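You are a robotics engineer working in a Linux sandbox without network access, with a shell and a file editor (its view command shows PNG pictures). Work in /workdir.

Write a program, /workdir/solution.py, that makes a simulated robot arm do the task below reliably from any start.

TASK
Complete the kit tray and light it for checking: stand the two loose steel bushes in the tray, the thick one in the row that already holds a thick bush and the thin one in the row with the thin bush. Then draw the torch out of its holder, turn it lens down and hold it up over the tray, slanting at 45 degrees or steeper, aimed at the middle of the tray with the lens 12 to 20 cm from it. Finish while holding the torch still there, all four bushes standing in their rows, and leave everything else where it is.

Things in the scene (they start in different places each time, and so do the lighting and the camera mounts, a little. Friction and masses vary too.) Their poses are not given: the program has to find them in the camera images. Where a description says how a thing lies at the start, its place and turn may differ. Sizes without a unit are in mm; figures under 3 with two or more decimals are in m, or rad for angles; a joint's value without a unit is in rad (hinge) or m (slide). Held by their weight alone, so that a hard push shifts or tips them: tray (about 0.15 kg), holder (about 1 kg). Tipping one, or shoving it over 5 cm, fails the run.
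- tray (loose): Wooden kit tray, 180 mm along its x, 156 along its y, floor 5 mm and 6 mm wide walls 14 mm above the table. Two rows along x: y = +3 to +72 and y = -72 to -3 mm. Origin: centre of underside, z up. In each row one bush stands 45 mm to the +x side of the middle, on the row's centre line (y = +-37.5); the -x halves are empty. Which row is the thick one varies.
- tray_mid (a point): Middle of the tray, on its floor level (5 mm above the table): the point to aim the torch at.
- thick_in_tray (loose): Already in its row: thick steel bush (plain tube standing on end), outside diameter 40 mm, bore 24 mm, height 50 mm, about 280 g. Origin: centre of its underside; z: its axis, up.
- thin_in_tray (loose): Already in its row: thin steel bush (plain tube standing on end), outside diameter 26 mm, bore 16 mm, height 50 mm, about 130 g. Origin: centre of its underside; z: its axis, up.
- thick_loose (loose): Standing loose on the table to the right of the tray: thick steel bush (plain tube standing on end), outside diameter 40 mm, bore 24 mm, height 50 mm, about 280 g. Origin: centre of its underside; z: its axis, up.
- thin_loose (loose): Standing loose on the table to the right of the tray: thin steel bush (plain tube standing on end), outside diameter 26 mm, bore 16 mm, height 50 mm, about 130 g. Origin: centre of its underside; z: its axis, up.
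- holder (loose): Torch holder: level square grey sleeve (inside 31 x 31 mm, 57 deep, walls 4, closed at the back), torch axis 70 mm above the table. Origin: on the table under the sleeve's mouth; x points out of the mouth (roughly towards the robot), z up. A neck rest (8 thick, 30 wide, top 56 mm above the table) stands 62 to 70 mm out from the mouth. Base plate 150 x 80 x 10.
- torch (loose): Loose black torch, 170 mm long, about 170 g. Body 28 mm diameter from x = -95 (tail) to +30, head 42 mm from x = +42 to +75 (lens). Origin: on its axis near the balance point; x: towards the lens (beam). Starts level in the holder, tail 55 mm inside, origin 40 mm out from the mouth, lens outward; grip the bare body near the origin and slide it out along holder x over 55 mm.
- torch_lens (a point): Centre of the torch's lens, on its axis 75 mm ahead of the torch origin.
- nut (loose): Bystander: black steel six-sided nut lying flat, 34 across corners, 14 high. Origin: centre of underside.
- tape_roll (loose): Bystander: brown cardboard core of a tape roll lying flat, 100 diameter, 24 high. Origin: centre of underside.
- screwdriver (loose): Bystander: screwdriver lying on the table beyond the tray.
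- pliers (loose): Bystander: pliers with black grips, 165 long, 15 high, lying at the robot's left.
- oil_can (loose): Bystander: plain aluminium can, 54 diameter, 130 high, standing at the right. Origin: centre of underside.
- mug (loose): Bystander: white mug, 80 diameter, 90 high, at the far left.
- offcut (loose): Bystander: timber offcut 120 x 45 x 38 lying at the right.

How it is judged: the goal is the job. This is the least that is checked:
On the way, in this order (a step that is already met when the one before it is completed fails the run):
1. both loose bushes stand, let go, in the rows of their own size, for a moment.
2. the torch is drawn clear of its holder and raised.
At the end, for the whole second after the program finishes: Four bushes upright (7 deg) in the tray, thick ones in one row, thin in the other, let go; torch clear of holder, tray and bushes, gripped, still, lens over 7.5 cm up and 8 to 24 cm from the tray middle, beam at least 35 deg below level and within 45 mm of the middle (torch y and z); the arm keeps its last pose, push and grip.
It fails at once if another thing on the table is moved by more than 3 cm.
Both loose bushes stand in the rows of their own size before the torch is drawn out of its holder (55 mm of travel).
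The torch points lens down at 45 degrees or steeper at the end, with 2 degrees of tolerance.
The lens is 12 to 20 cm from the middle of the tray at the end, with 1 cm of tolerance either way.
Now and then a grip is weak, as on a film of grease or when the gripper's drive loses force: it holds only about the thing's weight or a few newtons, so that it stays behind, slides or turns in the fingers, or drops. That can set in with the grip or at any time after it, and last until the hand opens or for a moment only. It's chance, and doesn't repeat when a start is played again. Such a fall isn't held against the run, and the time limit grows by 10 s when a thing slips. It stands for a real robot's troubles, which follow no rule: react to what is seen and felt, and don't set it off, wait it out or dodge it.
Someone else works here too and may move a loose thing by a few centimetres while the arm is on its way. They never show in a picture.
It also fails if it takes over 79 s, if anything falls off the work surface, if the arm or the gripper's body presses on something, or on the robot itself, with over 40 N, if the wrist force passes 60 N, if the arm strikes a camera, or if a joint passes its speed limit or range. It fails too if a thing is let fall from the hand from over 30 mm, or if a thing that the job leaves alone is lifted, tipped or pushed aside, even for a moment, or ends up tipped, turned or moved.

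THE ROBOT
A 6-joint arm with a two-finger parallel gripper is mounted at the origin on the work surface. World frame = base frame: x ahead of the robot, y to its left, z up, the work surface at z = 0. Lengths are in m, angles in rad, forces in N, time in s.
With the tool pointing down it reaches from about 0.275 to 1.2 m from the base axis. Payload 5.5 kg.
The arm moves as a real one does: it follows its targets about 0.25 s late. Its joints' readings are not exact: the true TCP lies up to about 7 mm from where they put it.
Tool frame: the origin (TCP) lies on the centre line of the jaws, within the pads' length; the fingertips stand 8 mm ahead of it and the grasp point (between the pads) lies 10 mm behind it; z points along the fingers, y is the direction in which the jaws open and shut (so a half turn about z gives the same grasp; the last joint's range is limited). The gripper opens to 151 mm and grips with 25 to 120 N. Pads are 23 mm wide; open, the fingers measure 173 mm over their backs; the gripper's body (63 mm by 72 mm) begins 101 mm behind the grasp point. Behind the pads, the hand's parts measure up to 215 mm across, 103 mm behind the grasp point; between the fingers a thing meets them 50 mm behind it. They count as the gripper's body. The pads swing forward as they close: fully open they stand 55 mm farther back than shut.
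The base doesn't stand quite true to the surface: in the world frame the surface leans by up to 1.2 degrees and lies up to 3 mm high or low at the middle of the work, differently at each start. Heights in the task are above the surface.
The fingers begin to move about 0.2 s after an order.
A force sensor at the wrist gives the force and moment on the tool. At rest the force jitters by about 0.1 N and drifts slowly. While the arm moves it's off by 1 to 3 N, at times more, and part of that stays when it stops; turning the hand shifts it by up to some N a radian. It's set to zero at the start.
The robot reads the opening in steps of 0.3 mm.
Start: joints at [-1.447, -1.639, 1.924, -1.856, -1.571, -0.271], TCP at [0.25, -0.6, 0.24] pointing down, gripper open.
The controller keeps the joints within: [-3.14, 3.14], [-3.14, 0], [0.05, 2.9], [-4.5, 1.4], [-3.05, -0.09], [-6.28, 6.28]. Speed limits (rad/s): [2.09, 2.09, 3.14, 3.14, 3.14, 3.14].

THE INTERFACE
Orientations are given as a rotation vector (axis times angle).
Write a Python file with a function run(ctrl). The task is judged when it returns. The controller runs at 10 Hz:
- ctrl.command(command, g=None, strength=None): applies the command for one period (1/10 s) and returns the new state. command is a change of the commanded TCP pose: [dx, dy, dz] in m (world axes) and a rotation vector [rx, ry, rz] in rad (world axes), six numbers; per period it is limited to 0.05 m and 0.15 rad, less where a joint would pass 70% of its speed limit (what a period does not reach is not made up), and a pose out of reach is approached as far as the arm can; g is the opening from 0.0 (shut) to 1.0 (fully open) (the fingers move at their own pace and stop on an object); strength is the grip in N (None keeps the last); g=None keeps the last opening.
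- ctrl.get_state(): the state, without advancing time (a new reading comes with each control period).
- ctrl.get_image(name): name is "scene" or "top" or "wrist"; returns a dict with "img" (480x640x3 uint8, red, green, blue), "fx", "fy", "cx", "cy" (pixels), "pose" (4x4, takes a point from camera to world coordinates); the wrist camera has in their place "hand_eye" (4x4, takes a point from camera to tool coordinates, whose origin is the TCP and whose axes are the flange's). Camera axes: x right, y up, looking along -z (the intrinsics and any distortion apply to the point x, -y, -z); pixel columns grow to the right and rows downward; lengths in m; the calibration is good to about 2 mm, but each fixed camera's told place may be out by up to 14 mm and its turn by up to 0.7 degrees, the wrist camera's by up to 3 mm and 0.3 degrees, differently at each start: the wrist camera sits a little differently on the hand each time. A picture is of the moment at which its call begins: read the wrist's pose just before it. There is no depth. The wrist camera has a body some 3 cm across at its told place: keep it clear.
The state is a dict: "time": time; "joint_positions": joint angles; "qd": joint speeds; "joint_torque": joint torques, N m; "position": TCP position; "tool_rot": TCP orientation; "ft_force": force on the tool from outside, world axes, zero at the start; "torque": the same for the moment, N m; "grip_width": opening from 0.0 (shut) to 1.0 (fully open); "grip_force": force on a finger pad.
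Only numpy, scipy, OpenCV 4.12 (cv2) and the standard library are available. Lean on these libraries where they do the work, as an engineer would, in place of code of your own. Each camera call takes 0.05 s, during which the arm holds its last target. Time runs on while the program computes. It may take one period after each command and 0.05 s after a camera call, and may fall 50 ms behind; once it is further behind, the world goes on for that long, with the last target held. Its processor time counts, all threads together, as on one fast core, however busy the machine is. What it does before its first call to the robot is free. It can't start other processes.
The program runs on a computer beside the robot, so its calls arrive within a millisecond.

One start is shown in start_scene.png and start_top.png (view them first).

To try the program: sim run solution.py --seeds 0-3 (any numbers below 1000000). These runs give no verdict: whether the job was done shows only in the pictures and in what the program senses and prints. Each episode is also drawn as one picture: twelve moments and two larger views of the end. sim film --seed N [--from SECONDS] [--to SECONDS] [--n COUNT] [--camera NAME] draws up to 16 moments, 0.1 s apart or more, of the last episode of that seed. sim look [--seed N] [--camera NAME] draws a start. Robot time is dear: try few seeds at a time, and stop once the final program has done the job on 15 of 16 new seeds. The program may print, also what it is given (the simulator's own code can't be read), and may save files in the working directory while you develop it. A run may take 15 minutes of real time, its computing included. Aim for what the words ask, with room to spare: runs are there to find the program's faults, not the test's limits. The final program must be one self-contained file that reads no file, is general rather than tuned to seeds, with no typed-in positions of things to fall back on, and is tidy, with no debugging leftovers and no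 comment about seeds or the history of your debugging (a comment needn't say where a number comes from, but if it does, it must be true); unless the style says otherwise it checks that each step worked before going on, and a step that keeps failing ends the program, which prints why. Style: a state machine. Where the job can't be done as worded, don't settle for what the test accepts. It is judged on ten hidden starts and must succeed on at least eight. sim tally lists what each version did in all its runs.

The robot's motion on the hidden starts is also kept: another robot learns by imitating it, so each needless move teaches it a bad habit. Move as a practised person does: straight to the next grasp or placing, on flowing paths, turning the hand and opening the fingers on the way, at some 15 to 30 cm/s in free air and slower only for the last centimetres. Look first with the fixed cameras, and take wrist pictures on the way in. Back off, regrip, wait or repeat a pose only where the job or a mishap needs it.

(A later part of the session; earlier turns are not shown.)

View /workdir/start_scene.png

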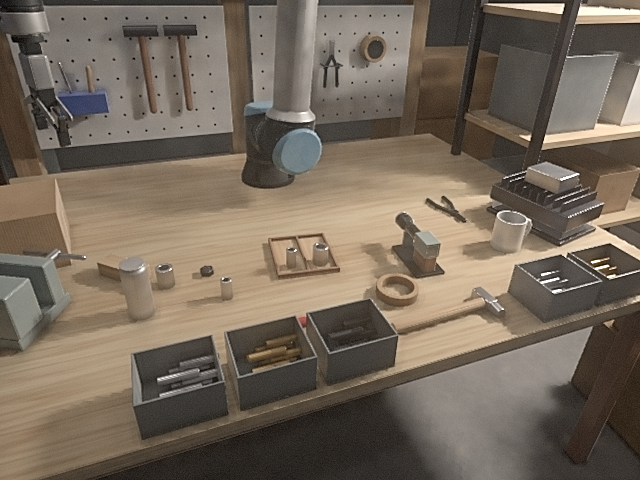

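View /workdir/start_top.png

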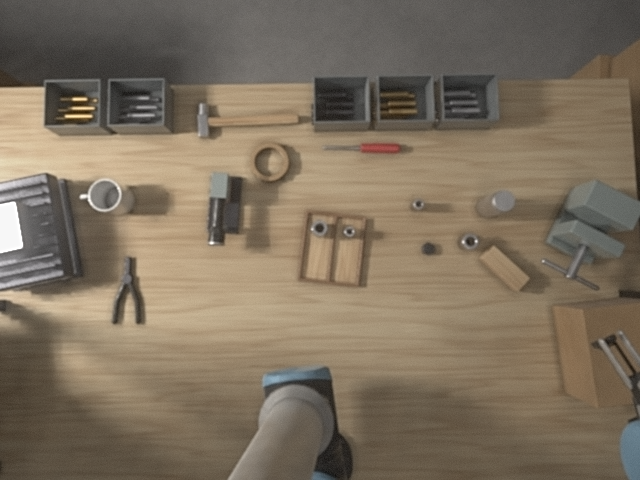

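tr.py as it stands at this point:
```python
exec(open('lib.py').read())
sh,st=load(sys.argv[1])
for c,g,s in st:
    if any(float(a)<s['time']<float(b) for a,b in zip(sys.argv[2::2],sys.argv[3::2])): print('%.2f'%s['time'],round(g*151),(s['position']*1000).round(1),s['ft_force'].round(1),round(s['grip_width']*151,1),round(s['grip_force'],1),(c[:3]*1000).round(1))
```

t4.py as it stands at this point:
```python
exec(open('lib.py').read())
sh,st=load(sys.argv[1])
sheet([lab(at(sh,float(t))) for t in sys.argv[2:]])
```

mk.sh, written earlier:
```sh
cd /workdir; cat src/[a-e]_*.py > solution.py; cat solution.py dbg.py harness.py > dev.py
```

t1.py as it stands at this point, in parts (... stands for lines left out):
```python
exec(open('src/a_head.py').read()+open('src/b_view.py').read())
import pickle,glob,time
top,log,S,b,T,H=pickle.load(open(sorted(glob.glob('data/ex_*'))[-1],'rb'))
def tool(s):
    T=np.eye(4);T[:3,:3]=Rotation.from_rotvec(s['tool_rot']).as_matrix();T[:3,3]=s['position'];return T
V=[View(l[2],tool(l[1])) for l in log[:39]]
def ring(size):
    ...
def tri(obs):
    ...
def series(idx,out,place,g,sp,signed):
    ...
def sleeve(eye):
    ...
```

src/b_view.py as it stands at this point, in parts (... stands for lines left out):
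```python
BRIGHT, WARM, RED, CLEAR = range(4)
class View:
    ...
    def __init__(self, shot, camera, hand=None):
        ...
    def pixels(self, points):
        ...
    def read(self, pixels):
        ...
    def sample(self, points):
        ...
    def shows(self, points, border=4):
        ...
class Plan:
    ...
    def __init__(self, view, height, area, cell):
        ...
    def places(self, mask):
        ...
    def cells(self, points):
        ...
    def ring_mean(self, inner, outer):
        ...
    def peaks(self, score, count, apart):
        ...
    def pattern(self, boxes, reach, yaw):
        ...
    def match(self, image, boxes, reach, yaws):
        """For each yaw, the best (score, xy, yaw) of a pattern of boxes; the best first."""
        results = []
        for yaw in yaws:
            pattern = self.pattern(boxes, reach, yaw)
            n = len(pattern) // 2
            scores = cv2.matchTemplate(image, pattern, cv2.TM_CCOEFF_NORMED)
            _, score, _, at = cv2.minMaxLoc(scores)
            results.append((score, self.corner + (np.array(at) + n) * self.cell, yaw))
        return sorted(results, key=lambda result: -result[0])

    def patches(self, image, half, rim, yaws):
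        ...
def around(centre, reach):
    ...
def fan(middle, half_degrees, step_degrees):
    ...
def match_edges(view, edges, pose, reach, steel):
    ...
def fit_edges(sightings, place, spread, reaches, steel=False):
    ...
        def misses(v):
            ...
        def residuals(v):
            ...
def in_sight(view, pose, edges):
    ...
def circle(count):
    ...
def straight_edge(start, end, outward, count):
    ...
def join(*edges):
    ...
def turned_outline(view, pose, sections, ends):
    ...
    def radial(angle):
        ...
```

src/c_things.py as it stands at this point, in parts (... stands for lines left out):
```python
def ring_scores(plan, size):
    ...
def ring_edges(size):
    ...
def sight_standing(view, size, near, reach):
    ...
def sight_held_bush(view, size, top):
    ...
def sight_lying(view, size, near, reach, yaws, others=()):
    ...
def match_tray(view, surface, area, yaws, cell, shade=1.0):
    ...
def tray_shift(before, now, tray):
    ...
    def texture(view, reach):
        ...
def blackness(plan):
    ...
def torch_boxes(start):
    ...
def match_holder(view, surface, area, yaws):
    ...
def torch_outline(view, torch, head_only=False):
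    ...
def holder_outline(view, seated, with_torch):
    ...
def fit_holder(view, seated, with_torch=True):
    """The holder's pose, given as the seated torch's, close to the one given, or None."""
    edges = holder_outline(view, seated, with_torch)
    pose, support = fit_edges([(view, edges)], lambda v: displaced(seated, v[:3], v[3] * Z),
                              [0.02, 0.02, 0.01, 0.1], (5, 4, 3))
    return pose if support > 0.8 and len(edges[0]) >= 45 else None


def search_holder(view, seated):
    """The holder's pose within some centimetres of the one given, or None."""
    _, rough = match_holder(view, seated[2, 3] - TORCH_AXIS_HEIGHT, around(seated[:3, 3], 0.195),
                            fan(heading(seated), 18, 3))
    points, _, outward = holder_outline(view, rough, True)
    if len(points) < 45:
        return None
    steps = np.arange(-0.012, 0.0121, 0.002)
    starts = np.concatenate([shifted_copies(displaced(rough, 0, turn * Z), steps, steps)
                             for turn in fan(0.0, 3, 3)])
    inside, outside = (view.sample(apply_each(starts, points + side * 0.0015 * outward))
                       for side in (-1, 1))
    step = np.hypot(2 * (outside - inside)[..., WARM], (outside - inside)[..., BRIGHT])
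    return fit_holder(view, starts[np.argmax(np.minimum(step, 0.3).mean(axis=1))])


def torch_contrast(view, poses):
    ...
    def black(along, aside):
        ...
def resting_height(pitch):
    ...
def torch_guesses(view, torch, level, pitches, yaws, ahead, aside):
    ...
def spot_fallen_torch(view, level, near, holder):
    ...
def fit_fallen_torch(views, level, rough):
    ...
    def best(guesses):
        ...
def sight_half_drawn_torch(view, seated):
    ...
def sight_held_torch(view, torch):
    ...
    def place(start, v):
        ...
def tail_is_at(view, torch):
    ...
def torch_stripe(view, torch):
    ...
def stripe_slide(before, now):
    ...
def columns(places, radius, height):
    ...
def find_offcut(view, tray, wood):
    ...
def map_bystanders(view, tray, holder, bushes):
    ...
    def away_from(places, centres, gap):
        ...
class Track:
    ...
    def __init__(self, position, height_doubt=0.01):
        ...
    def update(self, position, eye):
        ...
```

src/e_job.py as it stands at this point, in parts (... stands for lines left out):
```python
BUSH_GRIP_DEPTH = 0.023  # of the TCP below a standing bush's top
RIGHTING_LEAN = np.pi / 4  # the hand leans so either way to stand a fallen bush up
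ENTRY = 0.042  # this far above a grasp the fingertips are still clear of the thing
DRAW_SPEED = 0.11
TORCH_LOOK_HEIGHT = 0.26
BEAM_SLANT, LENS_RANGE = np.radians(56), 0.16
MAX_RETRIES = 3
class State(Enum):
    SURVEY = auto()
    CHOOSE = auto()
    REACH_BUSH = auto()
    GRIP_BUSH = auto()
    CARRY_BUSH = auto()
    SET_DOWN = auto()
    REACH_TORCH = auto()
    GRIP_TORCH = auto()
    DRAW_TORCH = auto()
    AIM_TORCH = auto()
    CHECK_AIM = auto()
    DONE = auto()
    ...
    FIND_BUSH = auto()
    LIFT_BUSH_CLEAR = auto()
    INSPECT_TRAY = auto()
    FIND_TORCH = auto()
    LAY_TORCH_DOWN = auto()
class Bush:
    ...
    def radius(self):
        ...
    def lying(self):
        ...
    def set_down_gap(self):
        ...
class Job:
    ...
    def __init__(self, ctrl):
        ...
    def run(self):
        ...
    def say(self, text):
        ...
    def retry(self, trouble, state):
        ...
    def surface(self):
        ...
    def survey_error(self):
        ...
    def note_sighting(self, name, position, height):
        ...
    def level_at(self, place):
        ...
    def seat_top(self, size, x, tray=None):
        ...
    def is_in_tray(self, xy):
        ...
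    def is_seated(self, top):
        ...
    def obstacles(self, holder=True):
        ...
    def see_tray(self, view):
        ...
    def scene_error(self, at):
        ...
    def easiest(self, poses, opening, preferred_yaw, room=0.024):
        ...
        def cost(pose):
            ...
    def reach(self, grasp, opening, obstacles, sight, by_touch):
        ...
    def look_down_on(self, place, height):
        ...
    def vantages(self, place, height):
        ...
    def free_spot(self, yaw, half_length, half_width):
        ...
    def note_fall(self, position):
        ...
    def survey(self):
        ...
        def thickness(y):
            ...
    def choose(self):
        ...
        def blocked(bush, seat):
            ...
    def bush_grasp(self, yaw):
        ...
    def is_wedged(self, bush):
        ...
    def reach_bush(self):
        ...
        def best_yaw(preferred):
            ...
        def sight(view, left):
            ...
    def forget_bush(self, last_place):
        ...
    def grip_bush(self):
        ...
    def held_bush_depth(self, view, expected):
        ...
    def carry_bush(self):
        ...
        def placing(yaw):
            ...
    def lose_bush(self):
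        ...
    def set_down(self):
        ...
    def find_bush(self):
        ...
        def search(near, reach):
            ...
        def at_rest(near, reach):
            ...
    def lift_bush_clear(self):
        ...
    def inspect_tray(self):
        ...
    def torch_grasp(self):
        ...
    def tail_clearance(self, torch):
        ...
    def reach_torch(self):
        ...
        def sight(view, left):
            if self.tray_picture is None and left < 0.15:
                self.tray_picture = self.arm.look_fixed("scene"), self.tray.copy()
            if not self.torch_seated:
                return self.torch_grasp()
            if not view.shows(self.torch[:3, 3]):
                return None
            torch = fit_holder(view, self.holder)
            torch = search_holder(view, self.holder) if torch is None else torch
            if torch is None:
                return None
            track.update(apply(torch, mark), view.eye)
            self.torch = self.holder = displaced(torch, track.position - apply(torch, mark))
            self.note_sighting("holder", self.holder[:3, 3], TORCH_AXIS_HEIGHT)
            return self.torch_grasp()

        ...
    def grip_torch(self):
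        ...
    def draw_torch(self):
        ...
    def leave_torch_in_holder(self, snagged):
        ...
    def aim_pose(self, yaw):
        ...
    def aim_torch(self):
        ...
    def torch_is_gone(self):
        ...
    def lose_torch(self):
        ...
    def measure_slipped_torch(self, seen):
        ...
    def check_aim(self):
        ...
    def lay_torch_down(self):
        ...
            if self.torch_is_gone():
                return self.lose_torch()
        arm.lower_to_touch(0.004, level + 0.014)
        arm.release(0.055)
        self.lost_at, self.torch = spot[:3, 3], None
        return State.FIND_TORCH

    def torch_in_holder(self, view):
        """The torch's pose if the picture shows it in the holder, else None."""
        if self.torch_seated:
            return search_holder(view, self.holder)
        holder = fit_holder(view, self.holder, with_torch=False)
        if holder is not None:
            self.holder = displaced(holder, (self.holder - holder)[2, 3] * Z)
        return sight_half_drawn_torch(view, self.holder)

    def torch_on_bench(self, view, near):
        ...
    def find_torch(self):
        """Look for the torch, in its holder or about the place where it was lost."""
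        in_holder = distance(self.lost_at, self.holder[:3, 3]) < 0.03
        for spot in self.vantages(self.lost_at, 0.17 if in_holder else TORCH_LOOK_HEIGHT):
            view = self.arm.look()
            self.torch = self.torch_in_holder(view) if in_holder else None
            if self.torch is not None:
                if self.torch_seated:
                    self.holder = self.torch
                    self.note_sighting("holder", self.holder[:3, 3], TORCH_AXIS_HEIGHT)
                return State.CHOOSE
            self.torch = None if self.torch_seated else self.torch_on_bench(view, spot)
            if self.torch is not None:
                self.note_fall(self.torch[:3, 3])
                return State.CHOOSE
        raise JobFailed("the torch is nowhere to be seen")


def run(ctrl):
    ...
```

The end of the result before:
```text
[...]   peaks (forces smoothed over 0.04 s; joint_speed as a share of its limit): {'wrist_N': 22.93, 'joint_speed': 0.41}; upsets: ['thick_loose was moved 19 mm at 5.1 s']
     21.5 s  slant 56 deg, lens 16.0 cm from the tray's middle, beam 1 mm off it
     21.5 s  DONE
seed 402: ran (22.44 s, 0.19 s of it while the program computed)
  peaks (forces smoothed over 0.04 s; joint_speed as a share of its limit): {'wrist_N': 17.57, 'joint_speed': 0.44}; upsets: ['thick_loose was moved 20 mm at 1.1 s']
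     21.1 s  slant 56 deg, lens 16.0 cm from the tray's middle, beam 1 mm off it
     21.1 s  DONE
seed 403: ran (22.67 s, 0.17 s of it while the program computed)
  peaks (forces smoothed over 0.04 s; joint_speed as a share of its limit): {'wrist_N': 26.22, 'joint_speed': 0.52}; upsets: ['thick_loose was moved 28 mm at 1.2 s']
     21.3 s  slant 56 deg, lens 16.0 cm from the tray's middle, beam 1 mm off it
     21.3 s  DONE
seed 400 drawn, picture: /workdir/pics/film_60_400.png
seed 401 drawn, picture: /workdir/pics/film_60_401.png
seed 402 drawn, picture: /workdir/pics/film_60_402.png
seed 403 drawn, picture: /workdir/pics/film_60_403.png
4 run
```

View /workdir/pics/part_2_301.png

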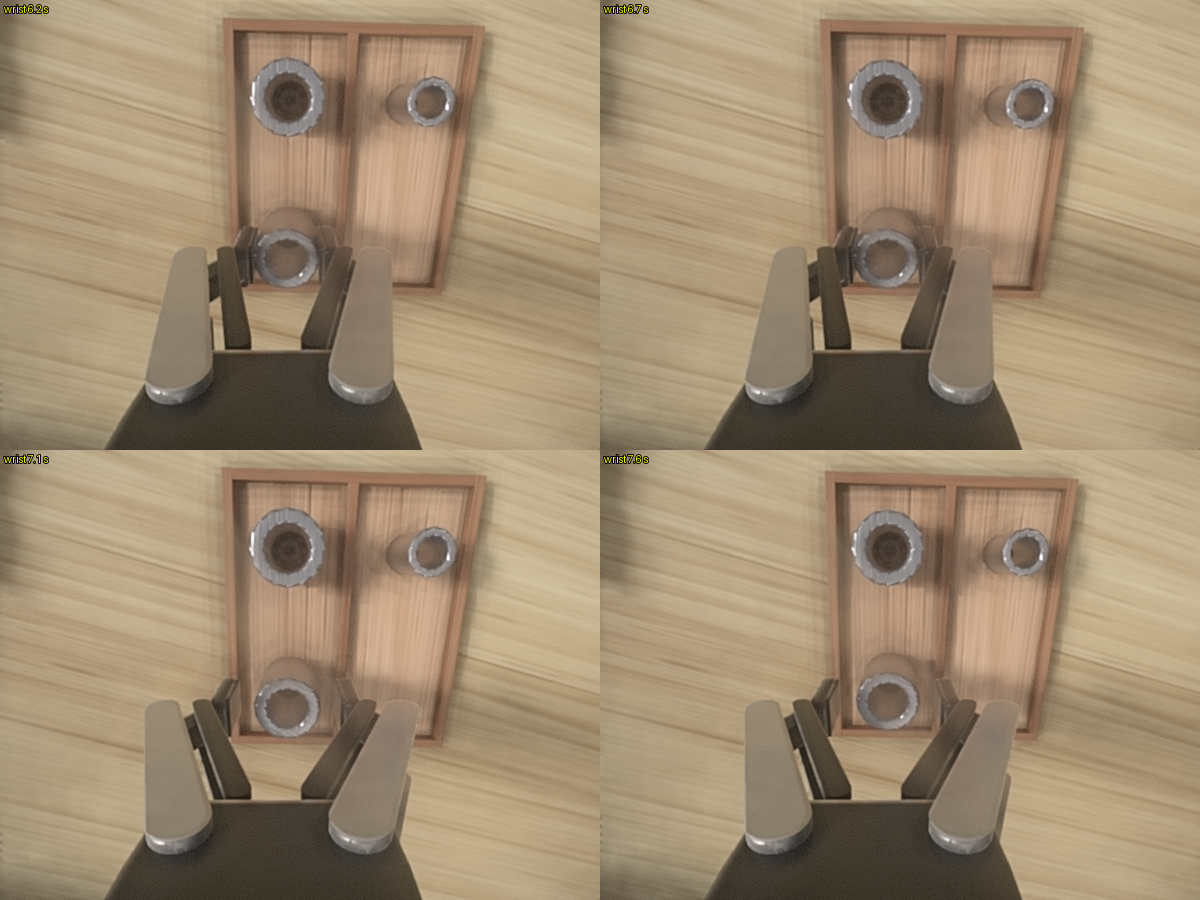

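```bash
cd /workdir && sim run solution.py --seeds 404-407 | grep -v "GRIP_\|CARRY\|SURVEY\|DRAW_\|AIM\|printed\|REACH_\|SET_"
```

```text
seed 404: ran (22.66 s, 0.16 s of it while the program computed)
  peaks (forces smoothed over 0.04 s; joint_speed as a share of its limit): {'wrist_N': 24.96, 'joint_speed': 0.6}; upsets: ['thick_loose was moved 27 mm at 1.9 s']
     21.3 s  slant 56 deg, lens 16.0 cm from the tray's middle, beam 1 mm off it
     21.3 s  DONE
seed 405: ran (40.22 s, 0.52 s of it while the program computed)
  peaks (forces smoothed over 0.04 s; joint_speed as a share of its limit): {'wrist_N': 18.25, 'joint_speed': 0.42}
     22.1 s  the grip on the torch is weak
     22.1 s  LAY_TORCH_DOWN
     27.7 s  FIND_TORCH
     38.9 s  slant 56 deg, lens 16.0 cm from the tray's middle, beam 1 mm off it
     38.9 s  DONE
seed 406: ran (28.78 s, 0.13 s of it while the program computed)
  peaks (forces smoothed over 0.04 s; joint_speed as a share of its limit): {'wrist_N': 23.31, 'joint_speed': 0.6}
     20.3 s  the torch stayed behind in its holder
     20.3 s  FIND_TORCH
     27.4 s  slant 56 deg, lens 16.0 cm from the tray's middle, beam 1 mm off it
     27.4 s  DONE
seed 407: ran (30.65 s, 0.15 s of it while the program computed)
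  peaks (forces smoothed over 0.04 s; joint_speed as a share of its limit): {'wrist_N': 25.5, 'joint_speed': 0.26}
     19.2 s  the hand did not get to the torch
     19.2 s  FIND_TORCH
     29.3 s  STOPPED: the torch is nowhere to be seen
seed 404 drawn, picture: /workdir/pics/film_64_404.png
seed 405 drawn, picture: /workdir/pics/film_64_405.png
seed 406 drawn, picture: /workdir/pics/film_64_406.png
seed 407 drawn, picture: /workdir/pics/film_64_407.png
4 run
```

View /workdir/pics/film_64_407.png

```bash
cd /workdir && sim run dev.py --seeds 407 | grep -v "printed"
```

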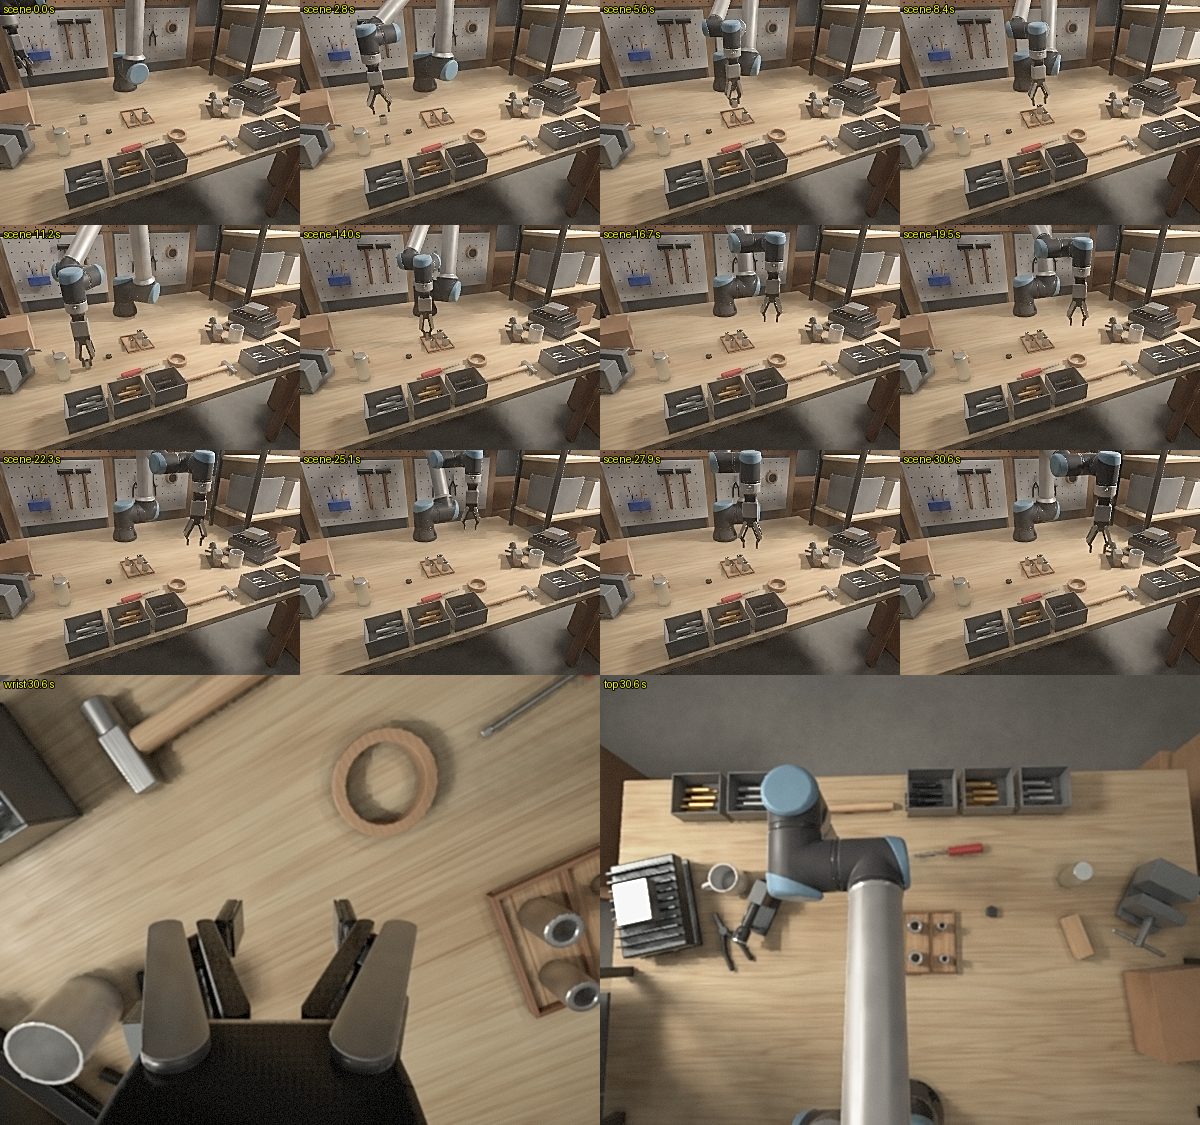

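```text
seed 407: ran (30.88 s, 0.23 s of it while the program computed)
  peaks (forces smoothed over 0.04 s; joint_speed as a share of its limit): {'wrist_N': 25.22, 'joint_speed': 0.26}
      0.0 s  SURVEY
      0.0 s  REACH_BUSH
      3.1 s  GRIP_BUSH
      3.7 s  CARRY_BUSH
      6.1 s  SET_DOWN
          contact -5.7 mm from estimate, F 14.6; tray z 2.7; yaw -0
      7.8 s  REACH_BUSH
     10.6 s  GRIP_BUSH
     11.1 s  CARRY_BUSH
     13.5 s  SET_DOWN
          contact -0.7 mm from estimate, F 17.2; tray z 2.2; yaw -15
     14.7 s  REACH_TORCH
     19.2 s  the hand did not get to the torch
     19.2 s  FIND_TORCH
     29.3 s  STOPPED: the torch is nowhere to be seen
    log data/run_1799217450_437
seed 407 drawn, picture: /workdir/pics/film_65_407.png
1 run
```

```bash
cd /workdir && cat > t20.py <<'E'
exec(open('lib.py').read())
sh,st=load('450_437');x=at(sh,0,'top');v=view(x)
left=np.array([[WORK_AREA[0, 0], 0.0], WORK_AREA[1] + 0.04])
s,h=match_holder(v,0.,left,fan(np.pi,48,4));print(s,h[:3,3],np.degrees(heading(h)))
im=x[2]['img'].copy()
for p in v.pixels(apply(h,np.outer(np.linspace(-.1,.075,8),X))): cv2.circle(im,tuple(p.astype(int)),2,(0,255,0),-1)
b=blackness(Plan(v,.075,left,.003))
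b=cv2.resize(np.dstack([(b.T[::-1,::-1]*255).astype(np.uint8)]*3),(640,480))
sheet([im,b],2)
E
python3 t20.py; ls pics | head -80
```

View /workdir/z.png

```text
0.6117551326751709 [0.554 0.417 0.07 ] 160.0
film_13_6.png
film_14_6.png
film_15_1.png
film_17_2.png
film_17_3.png
film_21_2.png
film_21_3.png
film_21_4.png
film_21_5.png
film_27_10.png
film_27_11.png
film_27_12.png
film_27_13.png
film_27_14.png
film_27_15.png
film_28_12.png
film_29_20.png
film_30_21.png
film_31_22.png
film_32_20.png
film_33_21.png
film_34_22.png
film_35_20.png
film_36_21.png
film_37_22.png
film_38_23.png
film_39_22.png
film_40_22.png
film_41_12.png
film_43_30.png
film_43_31.png
film_47_100.png
film_47_101.png
film_47_102.png
film_47_103.png
film_51_200.png
film_51_201.png
film_51_202.png
film_51_203.png
film_52_202.png
film_56_300.png
film_56_301.png
film_56_302.png
film_56_303.png
film_60_400.png
film_60_401.png
film_60_402.png
film_60_403.png
film_64_404.png
film_64_405.png
film_64_406.png
film_64_407.png
film_65_407.png
part_0_12.png
part_1_202.png
part_2_301.png
```

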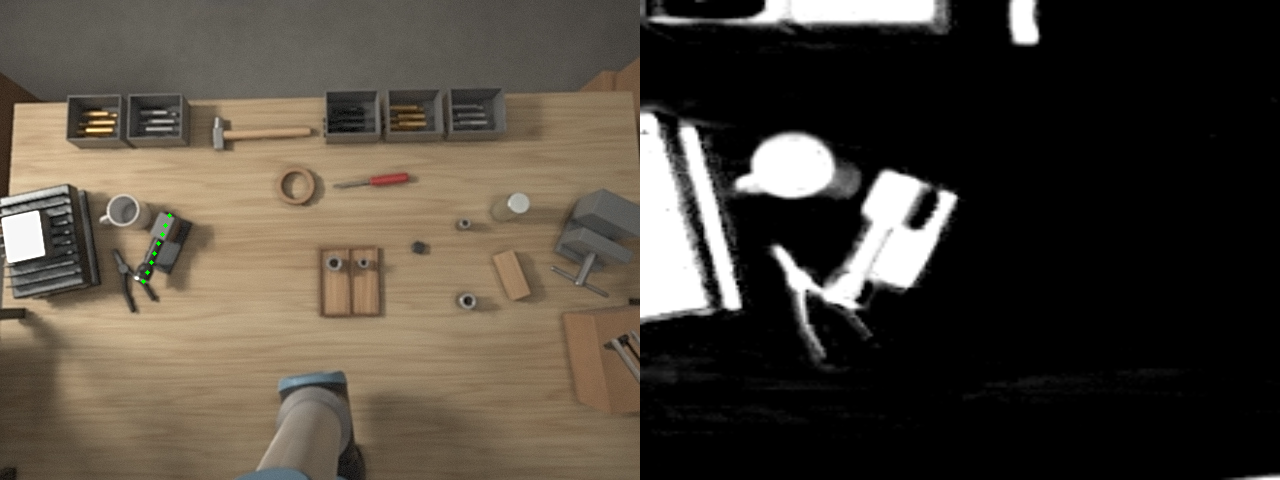

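```bash
cd /workdir && python3 tr.py 450_437 14.5 19.5 | awk 'NR%2'; python3 t4.py 450_437 15.5 16 16.5 17 18 20.5
```

View /workdir/z.png

```text
14.60 48 [ 427.9 -108.1   35.7] [-1.1  1.3 15.2] 24.3 41.9 [0. 0. 0.]
14.85 48 [ 426.8 -107.3   35.7] [ 1.1  0.1 -0.9] 48.1 0.0 [-0.   0.   7.9]
15.10 48 [ 426.9 -107.4   49.2] [ 0.3  0.2 -0.7] 48.1 0.0 [-0.   0.  21.9]
15.35 48 [ 428.1 -107.1   87.1] [ 0.7  0.  -0.4] 48.1 0.0 [ 8.  16.9 21.7]
15.60 58 [440.3 -82.4 125.9] [-0.1 -0.5  1.8] 54.5 0.0 [12.3 26.   5. ]
15.85 58 [462.  -36.4 143.2] [1.7 0.6 0.6] 58.1 0.0 [12.4 26.3  1. ]
16.10 58 [486.3  15.  148.3] [0.4 1.1 1.9] 58.1 0.0 [12.5 26.5 -0.5]
16.40 58 [513.9  74.2 148. ] [ 0.4  0.4 -0.2] 58.1 0.0 [10.5 22.2 -2. ]
16.65 58 [532.4 114.3 144.6] [-0.5 -0.8  0.2] 58.1 0.0 [ 7.  14.7 -4.6]
16.90 58 [546.  143.9 134.9] [0.6 0.9 1.4] 58.1 0.0 [ 0.  0. -9.]
17.15 58 [550.  153.5 120.8] [ 1.2  0.5 -0.9] 58.1 0.0 [ 0.   0.  -0.6]
17.40 58 [550.7 155.1 115.3] [ 0.3  0.8 -0.2] 58.1 0.0 [0. 0. 0.]
17.65 58 [550.8 155.3 114.4] [ 0.1  0.4 -0.1] 58.1 0.0 [0. 0. 0.]
17.90 58 [550.9 155.3 114.2] [0.2 0.3 0.3] 58.1 0.0 [0. 0. 0.]
18.15 58 [550.9 155.3 114.2] [0.2 0.4 0. ] 58.1 0.0 [0. 0. 0.]
18.40 58 [550.9 155.3 114.2] [0.2 0.3 0. ] 58.1 0.0 [0. 0. 0.]
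18.65 58 [550.9 155.3 114.2] [0.3 0.4 0.2] 58.1 0.0 [0. 0. 0.]
18.90 58 [550.8 155.3 114.1] [0.1 0.4 0.2] 58.1 0.0 [0. 0. 0.]
19.15 58 [550.8 155.4 114.1] [ 0.2  0.4 -0.1] 58.1 0.0 [-0.  0. -0.]
19.35 58 [550.7 155.3 114.3] [-0.   0.4 -0.2] 58.1 0.0 [-0.2  0.1  7. ]
```

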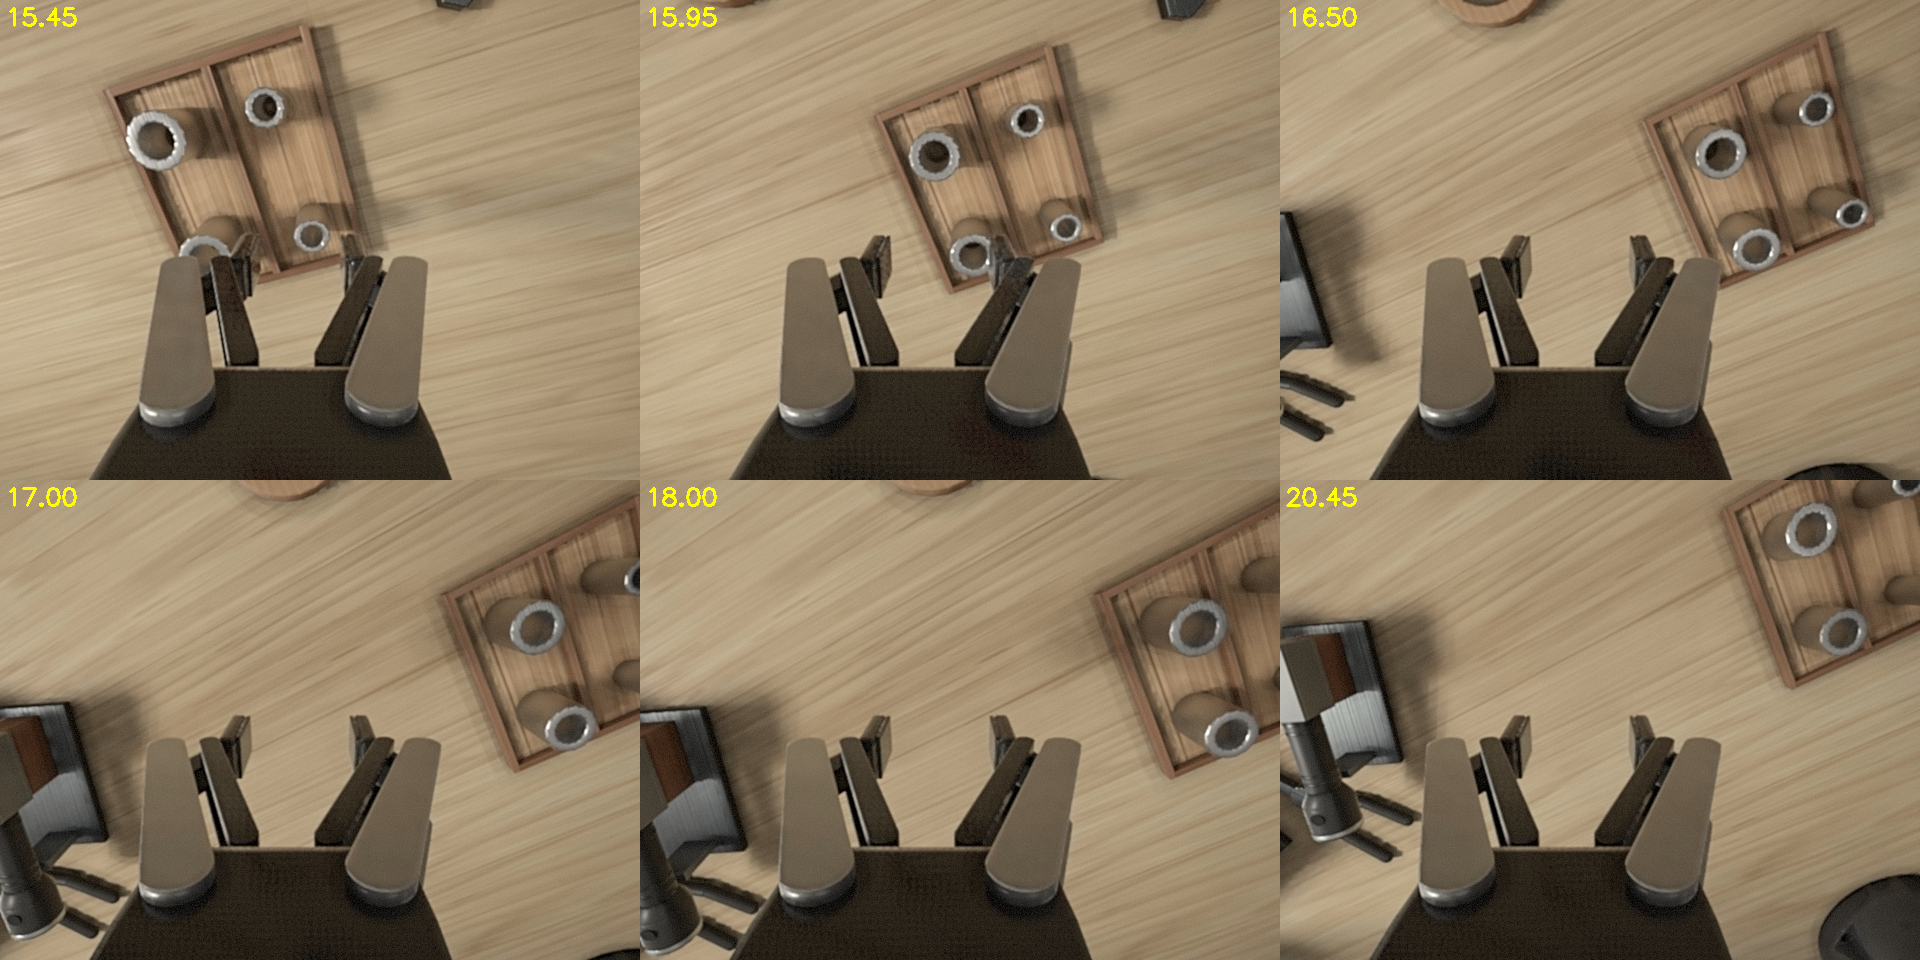

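```bash
cd /workdir && sim look --seed 407 --camera top; python3 -c "
import cv2,glob,os
f=max(glob.glob('/workdir/pics/*'),key=os.path.getmtime);print(f,cv2.imread(f).shape)"
```

```text
picture: /workdir/pics/look_1.png
/workdir/pics/look_1.png (480, 640, 3)
```

```bash
cd /workdir && mkdir -p tops && cp pics/look_1.png tops/407.png && time (for s in $(seq 500 547); do f=$(sim look --seed $s --camera top | sed 's/picture: //'); cp $f tops/$s.png; done); cat > t21.py <<'E'
exec(open('lib.py').read())
sh,st=load('450_437');x=at(sh,0,'top');shot=x[2]
left=np.array([[WORK_AREA[0, 0], 0.0], WORK_AREA[1] + 0.04])
for f in sorted(glob.glob('tops/*.png')):
    v=View({**shot,'img':cv2.imread(f)[...,::-1].copy()},shot['pose'])
    s,h=match_holder(v,0.,left,fan(np.pi,48,4));print(f,round(s,2),h[:2,3].round(3),round(np.degrees(heading(h))),end=' | ')
E
python3 t21.py
```

```text
tops/407.png 1.0 [0.557 0.153] 152 | tops/500.png 0.7 [0.596 0.351] 176 | tops/501.png 0.87 [0.575 0.369] -148 | tops/502.png 0.96 [0.638 0.297] -168 | tops/503.png 0.96 [0.629 0.282] -176 | tops/504.png 0.89 [0.635 0.369] 180 | tops/505.png 0.94 [0.53  0.294] -168 | tops/506.png 0.92 [0.563 0.291] 172 | tops/507.png 0.95 [0.566 0.285] -164 | tops/508.png 0.94 [0.611 0.231] 132 | tops/509.png 0.9 [0.656 0.345] -160 | tops/510.png 0.87 [0.575 0.285] -172 | tops/511.png 0.91 [0.587 0.324] 164 | tops/512.png 0.88 [0.587 0.375] 176 | tops/513.png 0.69 [0.53  0.378] 168 | tops/514.png 0.88 [0.548 0.207] 144 | tops/515.png 0.8 [0.572 0.393] 176 | tops/516.png 0.96 [0.473 0.294] -172 | tops/517.png 0.91 [0.488 0.33 ] -136 | tops/518.png 0.94 [0.521 0.255] 172 | tops/519.png 1.0 [0.683 0.141] 140 | tops/520.png 0.86 [0.548 0.351] -164 | tops/521.png 0.88 [0.665 0.192] 140 | tops/522.png 0.96 [0.62  0.258] 164 | tops/523.png 0.9 [0.521 0.246] 148 | tops/524.png 0.89 [0.605 0.324] 160 | tops/525.png 0.94 [0.638 0.279] -172 | tops/526.png 0.8 [0.578 0.324] -164 | tops/527.png 0.93 [0.536 0.267] -156 | tops/528.png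 0.95 [0.539 0.267] 172 | tops/529.png 0.8 [0.608 0.315] -172 | tops/530.png 0.92 [0.608 0.3  ] 164 | tops/531.png 0.95 [0.503 0.174] -148 | tops/532.png 0.82 [0.563 0.33 ] 156 | tops/533.png 0.66 [0.596 0.381] 160 | tops/534.png 0.78 [0.56  0.396] 176 | tops/535.png 0.77 [0.5   0.384] 160 | tops/536.png 0.91 [0.611 0.324] -168 | tops/537.png 0.82 [0.512 0.372] -148 | tops/538.png 0.92 [0.593 0.246] -156 | tops/539.png 0.94 [0.5   0.246] 148 | tops/540.png 0.95 [0.518 0.318] -164 | tops/541.png 0.96 [0.557 0.3  ] 176 | tops/542.png 0.96 [0.617 0.27 ] -168 | tops/543.png 0.86 [0.515 0.372] -164 | tops/544.png 0.85 [0.623 0.264] 152 | tops/545.png 0.94 [0.494 0.285] 164 | tops/546.png 0.72 [0.605 0.336] 164 | tops/547.png 0.95 [0.662 0.216] 140 | 

real	1m40.257s
user	0m1.269s
sys	0m0.407s
```

```bash
cd /workdir && python3 - <<'E'
def sub(p,*pairs):
    s=open(p).read()
    for a,b in pairs:
        assert s.count(a)==1,a
        s=s.replace(a,b)
    open(p,'w').write(s)
sub('src/b_view.py',('''of a pattern of boxes; the best first."""
        results = []
''','''of a pattern of boxes; the best first."""
        # A faint chequer keeps the normalised score from dividing by zero on featureless ground.
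        image = image + np.float32(0.04) * (np.indices(image.shape).sum(axis=0) % 2 == 0)
        results = []
'''))
sub('src/c_things.py',('''def search_holder(view, seated):
    """The holder's pose within some centimetres of the one given, or None."""
    _, rough = match_holder(view, seated[2, 3] - TORCH_AXIS_HEIGHT, around(seated[:3, 3], 0.195),
                            fan(heading(seated), 18, 3))
''','''def search_holder(view, seated, reach):
    """The holder's pose within reach of the one given, or None."""
    _, rough = match_holder(view, seated[2, 3] - TORCH_AXIS_HEIGHT,
                            around(seated[:3, 3], reach + 0.13), fan(heading(seated), 18, 3))
'''))
sub('src/e_job.py',('search_holder(view, self.holder) if torch','search_holder(view, self.holder, 0.065) if torch'),
('''    def torch_in_holder(self, view):''','''    def torch_in_holder(self, view, near):'''),
('''            return search_holder(view, self.holder)
''','''            return search_holder(view, displaced(self.holder, (near - self.holder[:3, 3]) * (X + Y)), 0.12)
'''.replace('''            return search_holder(view, displaced(self.holder, (near - self.holder[:3, 3]) * (X + Y)), 0.12)
''','''            guess = make_pose([*near[:2], self.holder[2, 3]], heading(self.holder))
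            return search_holder(view, guess, 0.12)
''')),
('self.torch_in_holder(view) if','self.torch_in_holder(view, spot) if'))
E
sh mk.sh; cat > t21.py <<'E'
exec(open('lib.py').read())
sh,st=load('450_437');x=at(sh,0,'top');shot=x[2]
class C:
    def get_state(s): return x[1]
    def get_image(s,n): return {**shot,'img':s.img}
ims=[]
for f in sorted(glob.glob('tops/*.png')):
    c=C();c.img=cv2.imread(f)[...,::-1].copy();j=Job(c);r=j.survey();v=View(c.get_image(0),shot['pose']);im=c.img.copy()
    if r is not State.CHOOSE: print(f,'FAILED');continue
    P=lambda p:tuple(v.pixels(p).round().astype(int))
    for o in j.bystanders: cv2.circle(im,P([o[0],o[1],o[3]]),1,(255,0,255) if o[3]>.1 else (0,0,255) if o[3]>.03 else (255,255,255),-1)
    for p in apply(j.holder,np.outer(np.linspace(-.1,.075,8),X)): cv2.circle(im,P(p),2,(0,255,0),-1)
    cv2.polylines(im,[v.pixels(apply(j.tray,[[.09,.078,.014],[.09,-.078,.014],[-.09,-.078,.014],[-.09,.078,.014]])).round().astype(np.int32)],True,(0,255,0))
    for size,col in (('thick',(255,0,0)),('thin',(0,255,255))):
        cv2.circle(im,P(j.seated[size].position),12,col,1)
        cv2.circle(im,P([b for b in j.loose if b.size==size][0].track.position),14,col,1)
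    im=im[150:360,90:570].copy();cv2.putText(im,f[5:8],(5,20),0,.7,(255,255,0),2);ims.append(im)
sheet(ims[:25],4);sheet(ims[25:],4,'z2.png')
E
python3 t21.py
```

View /workdir/z.png

View /workdir/z2.png

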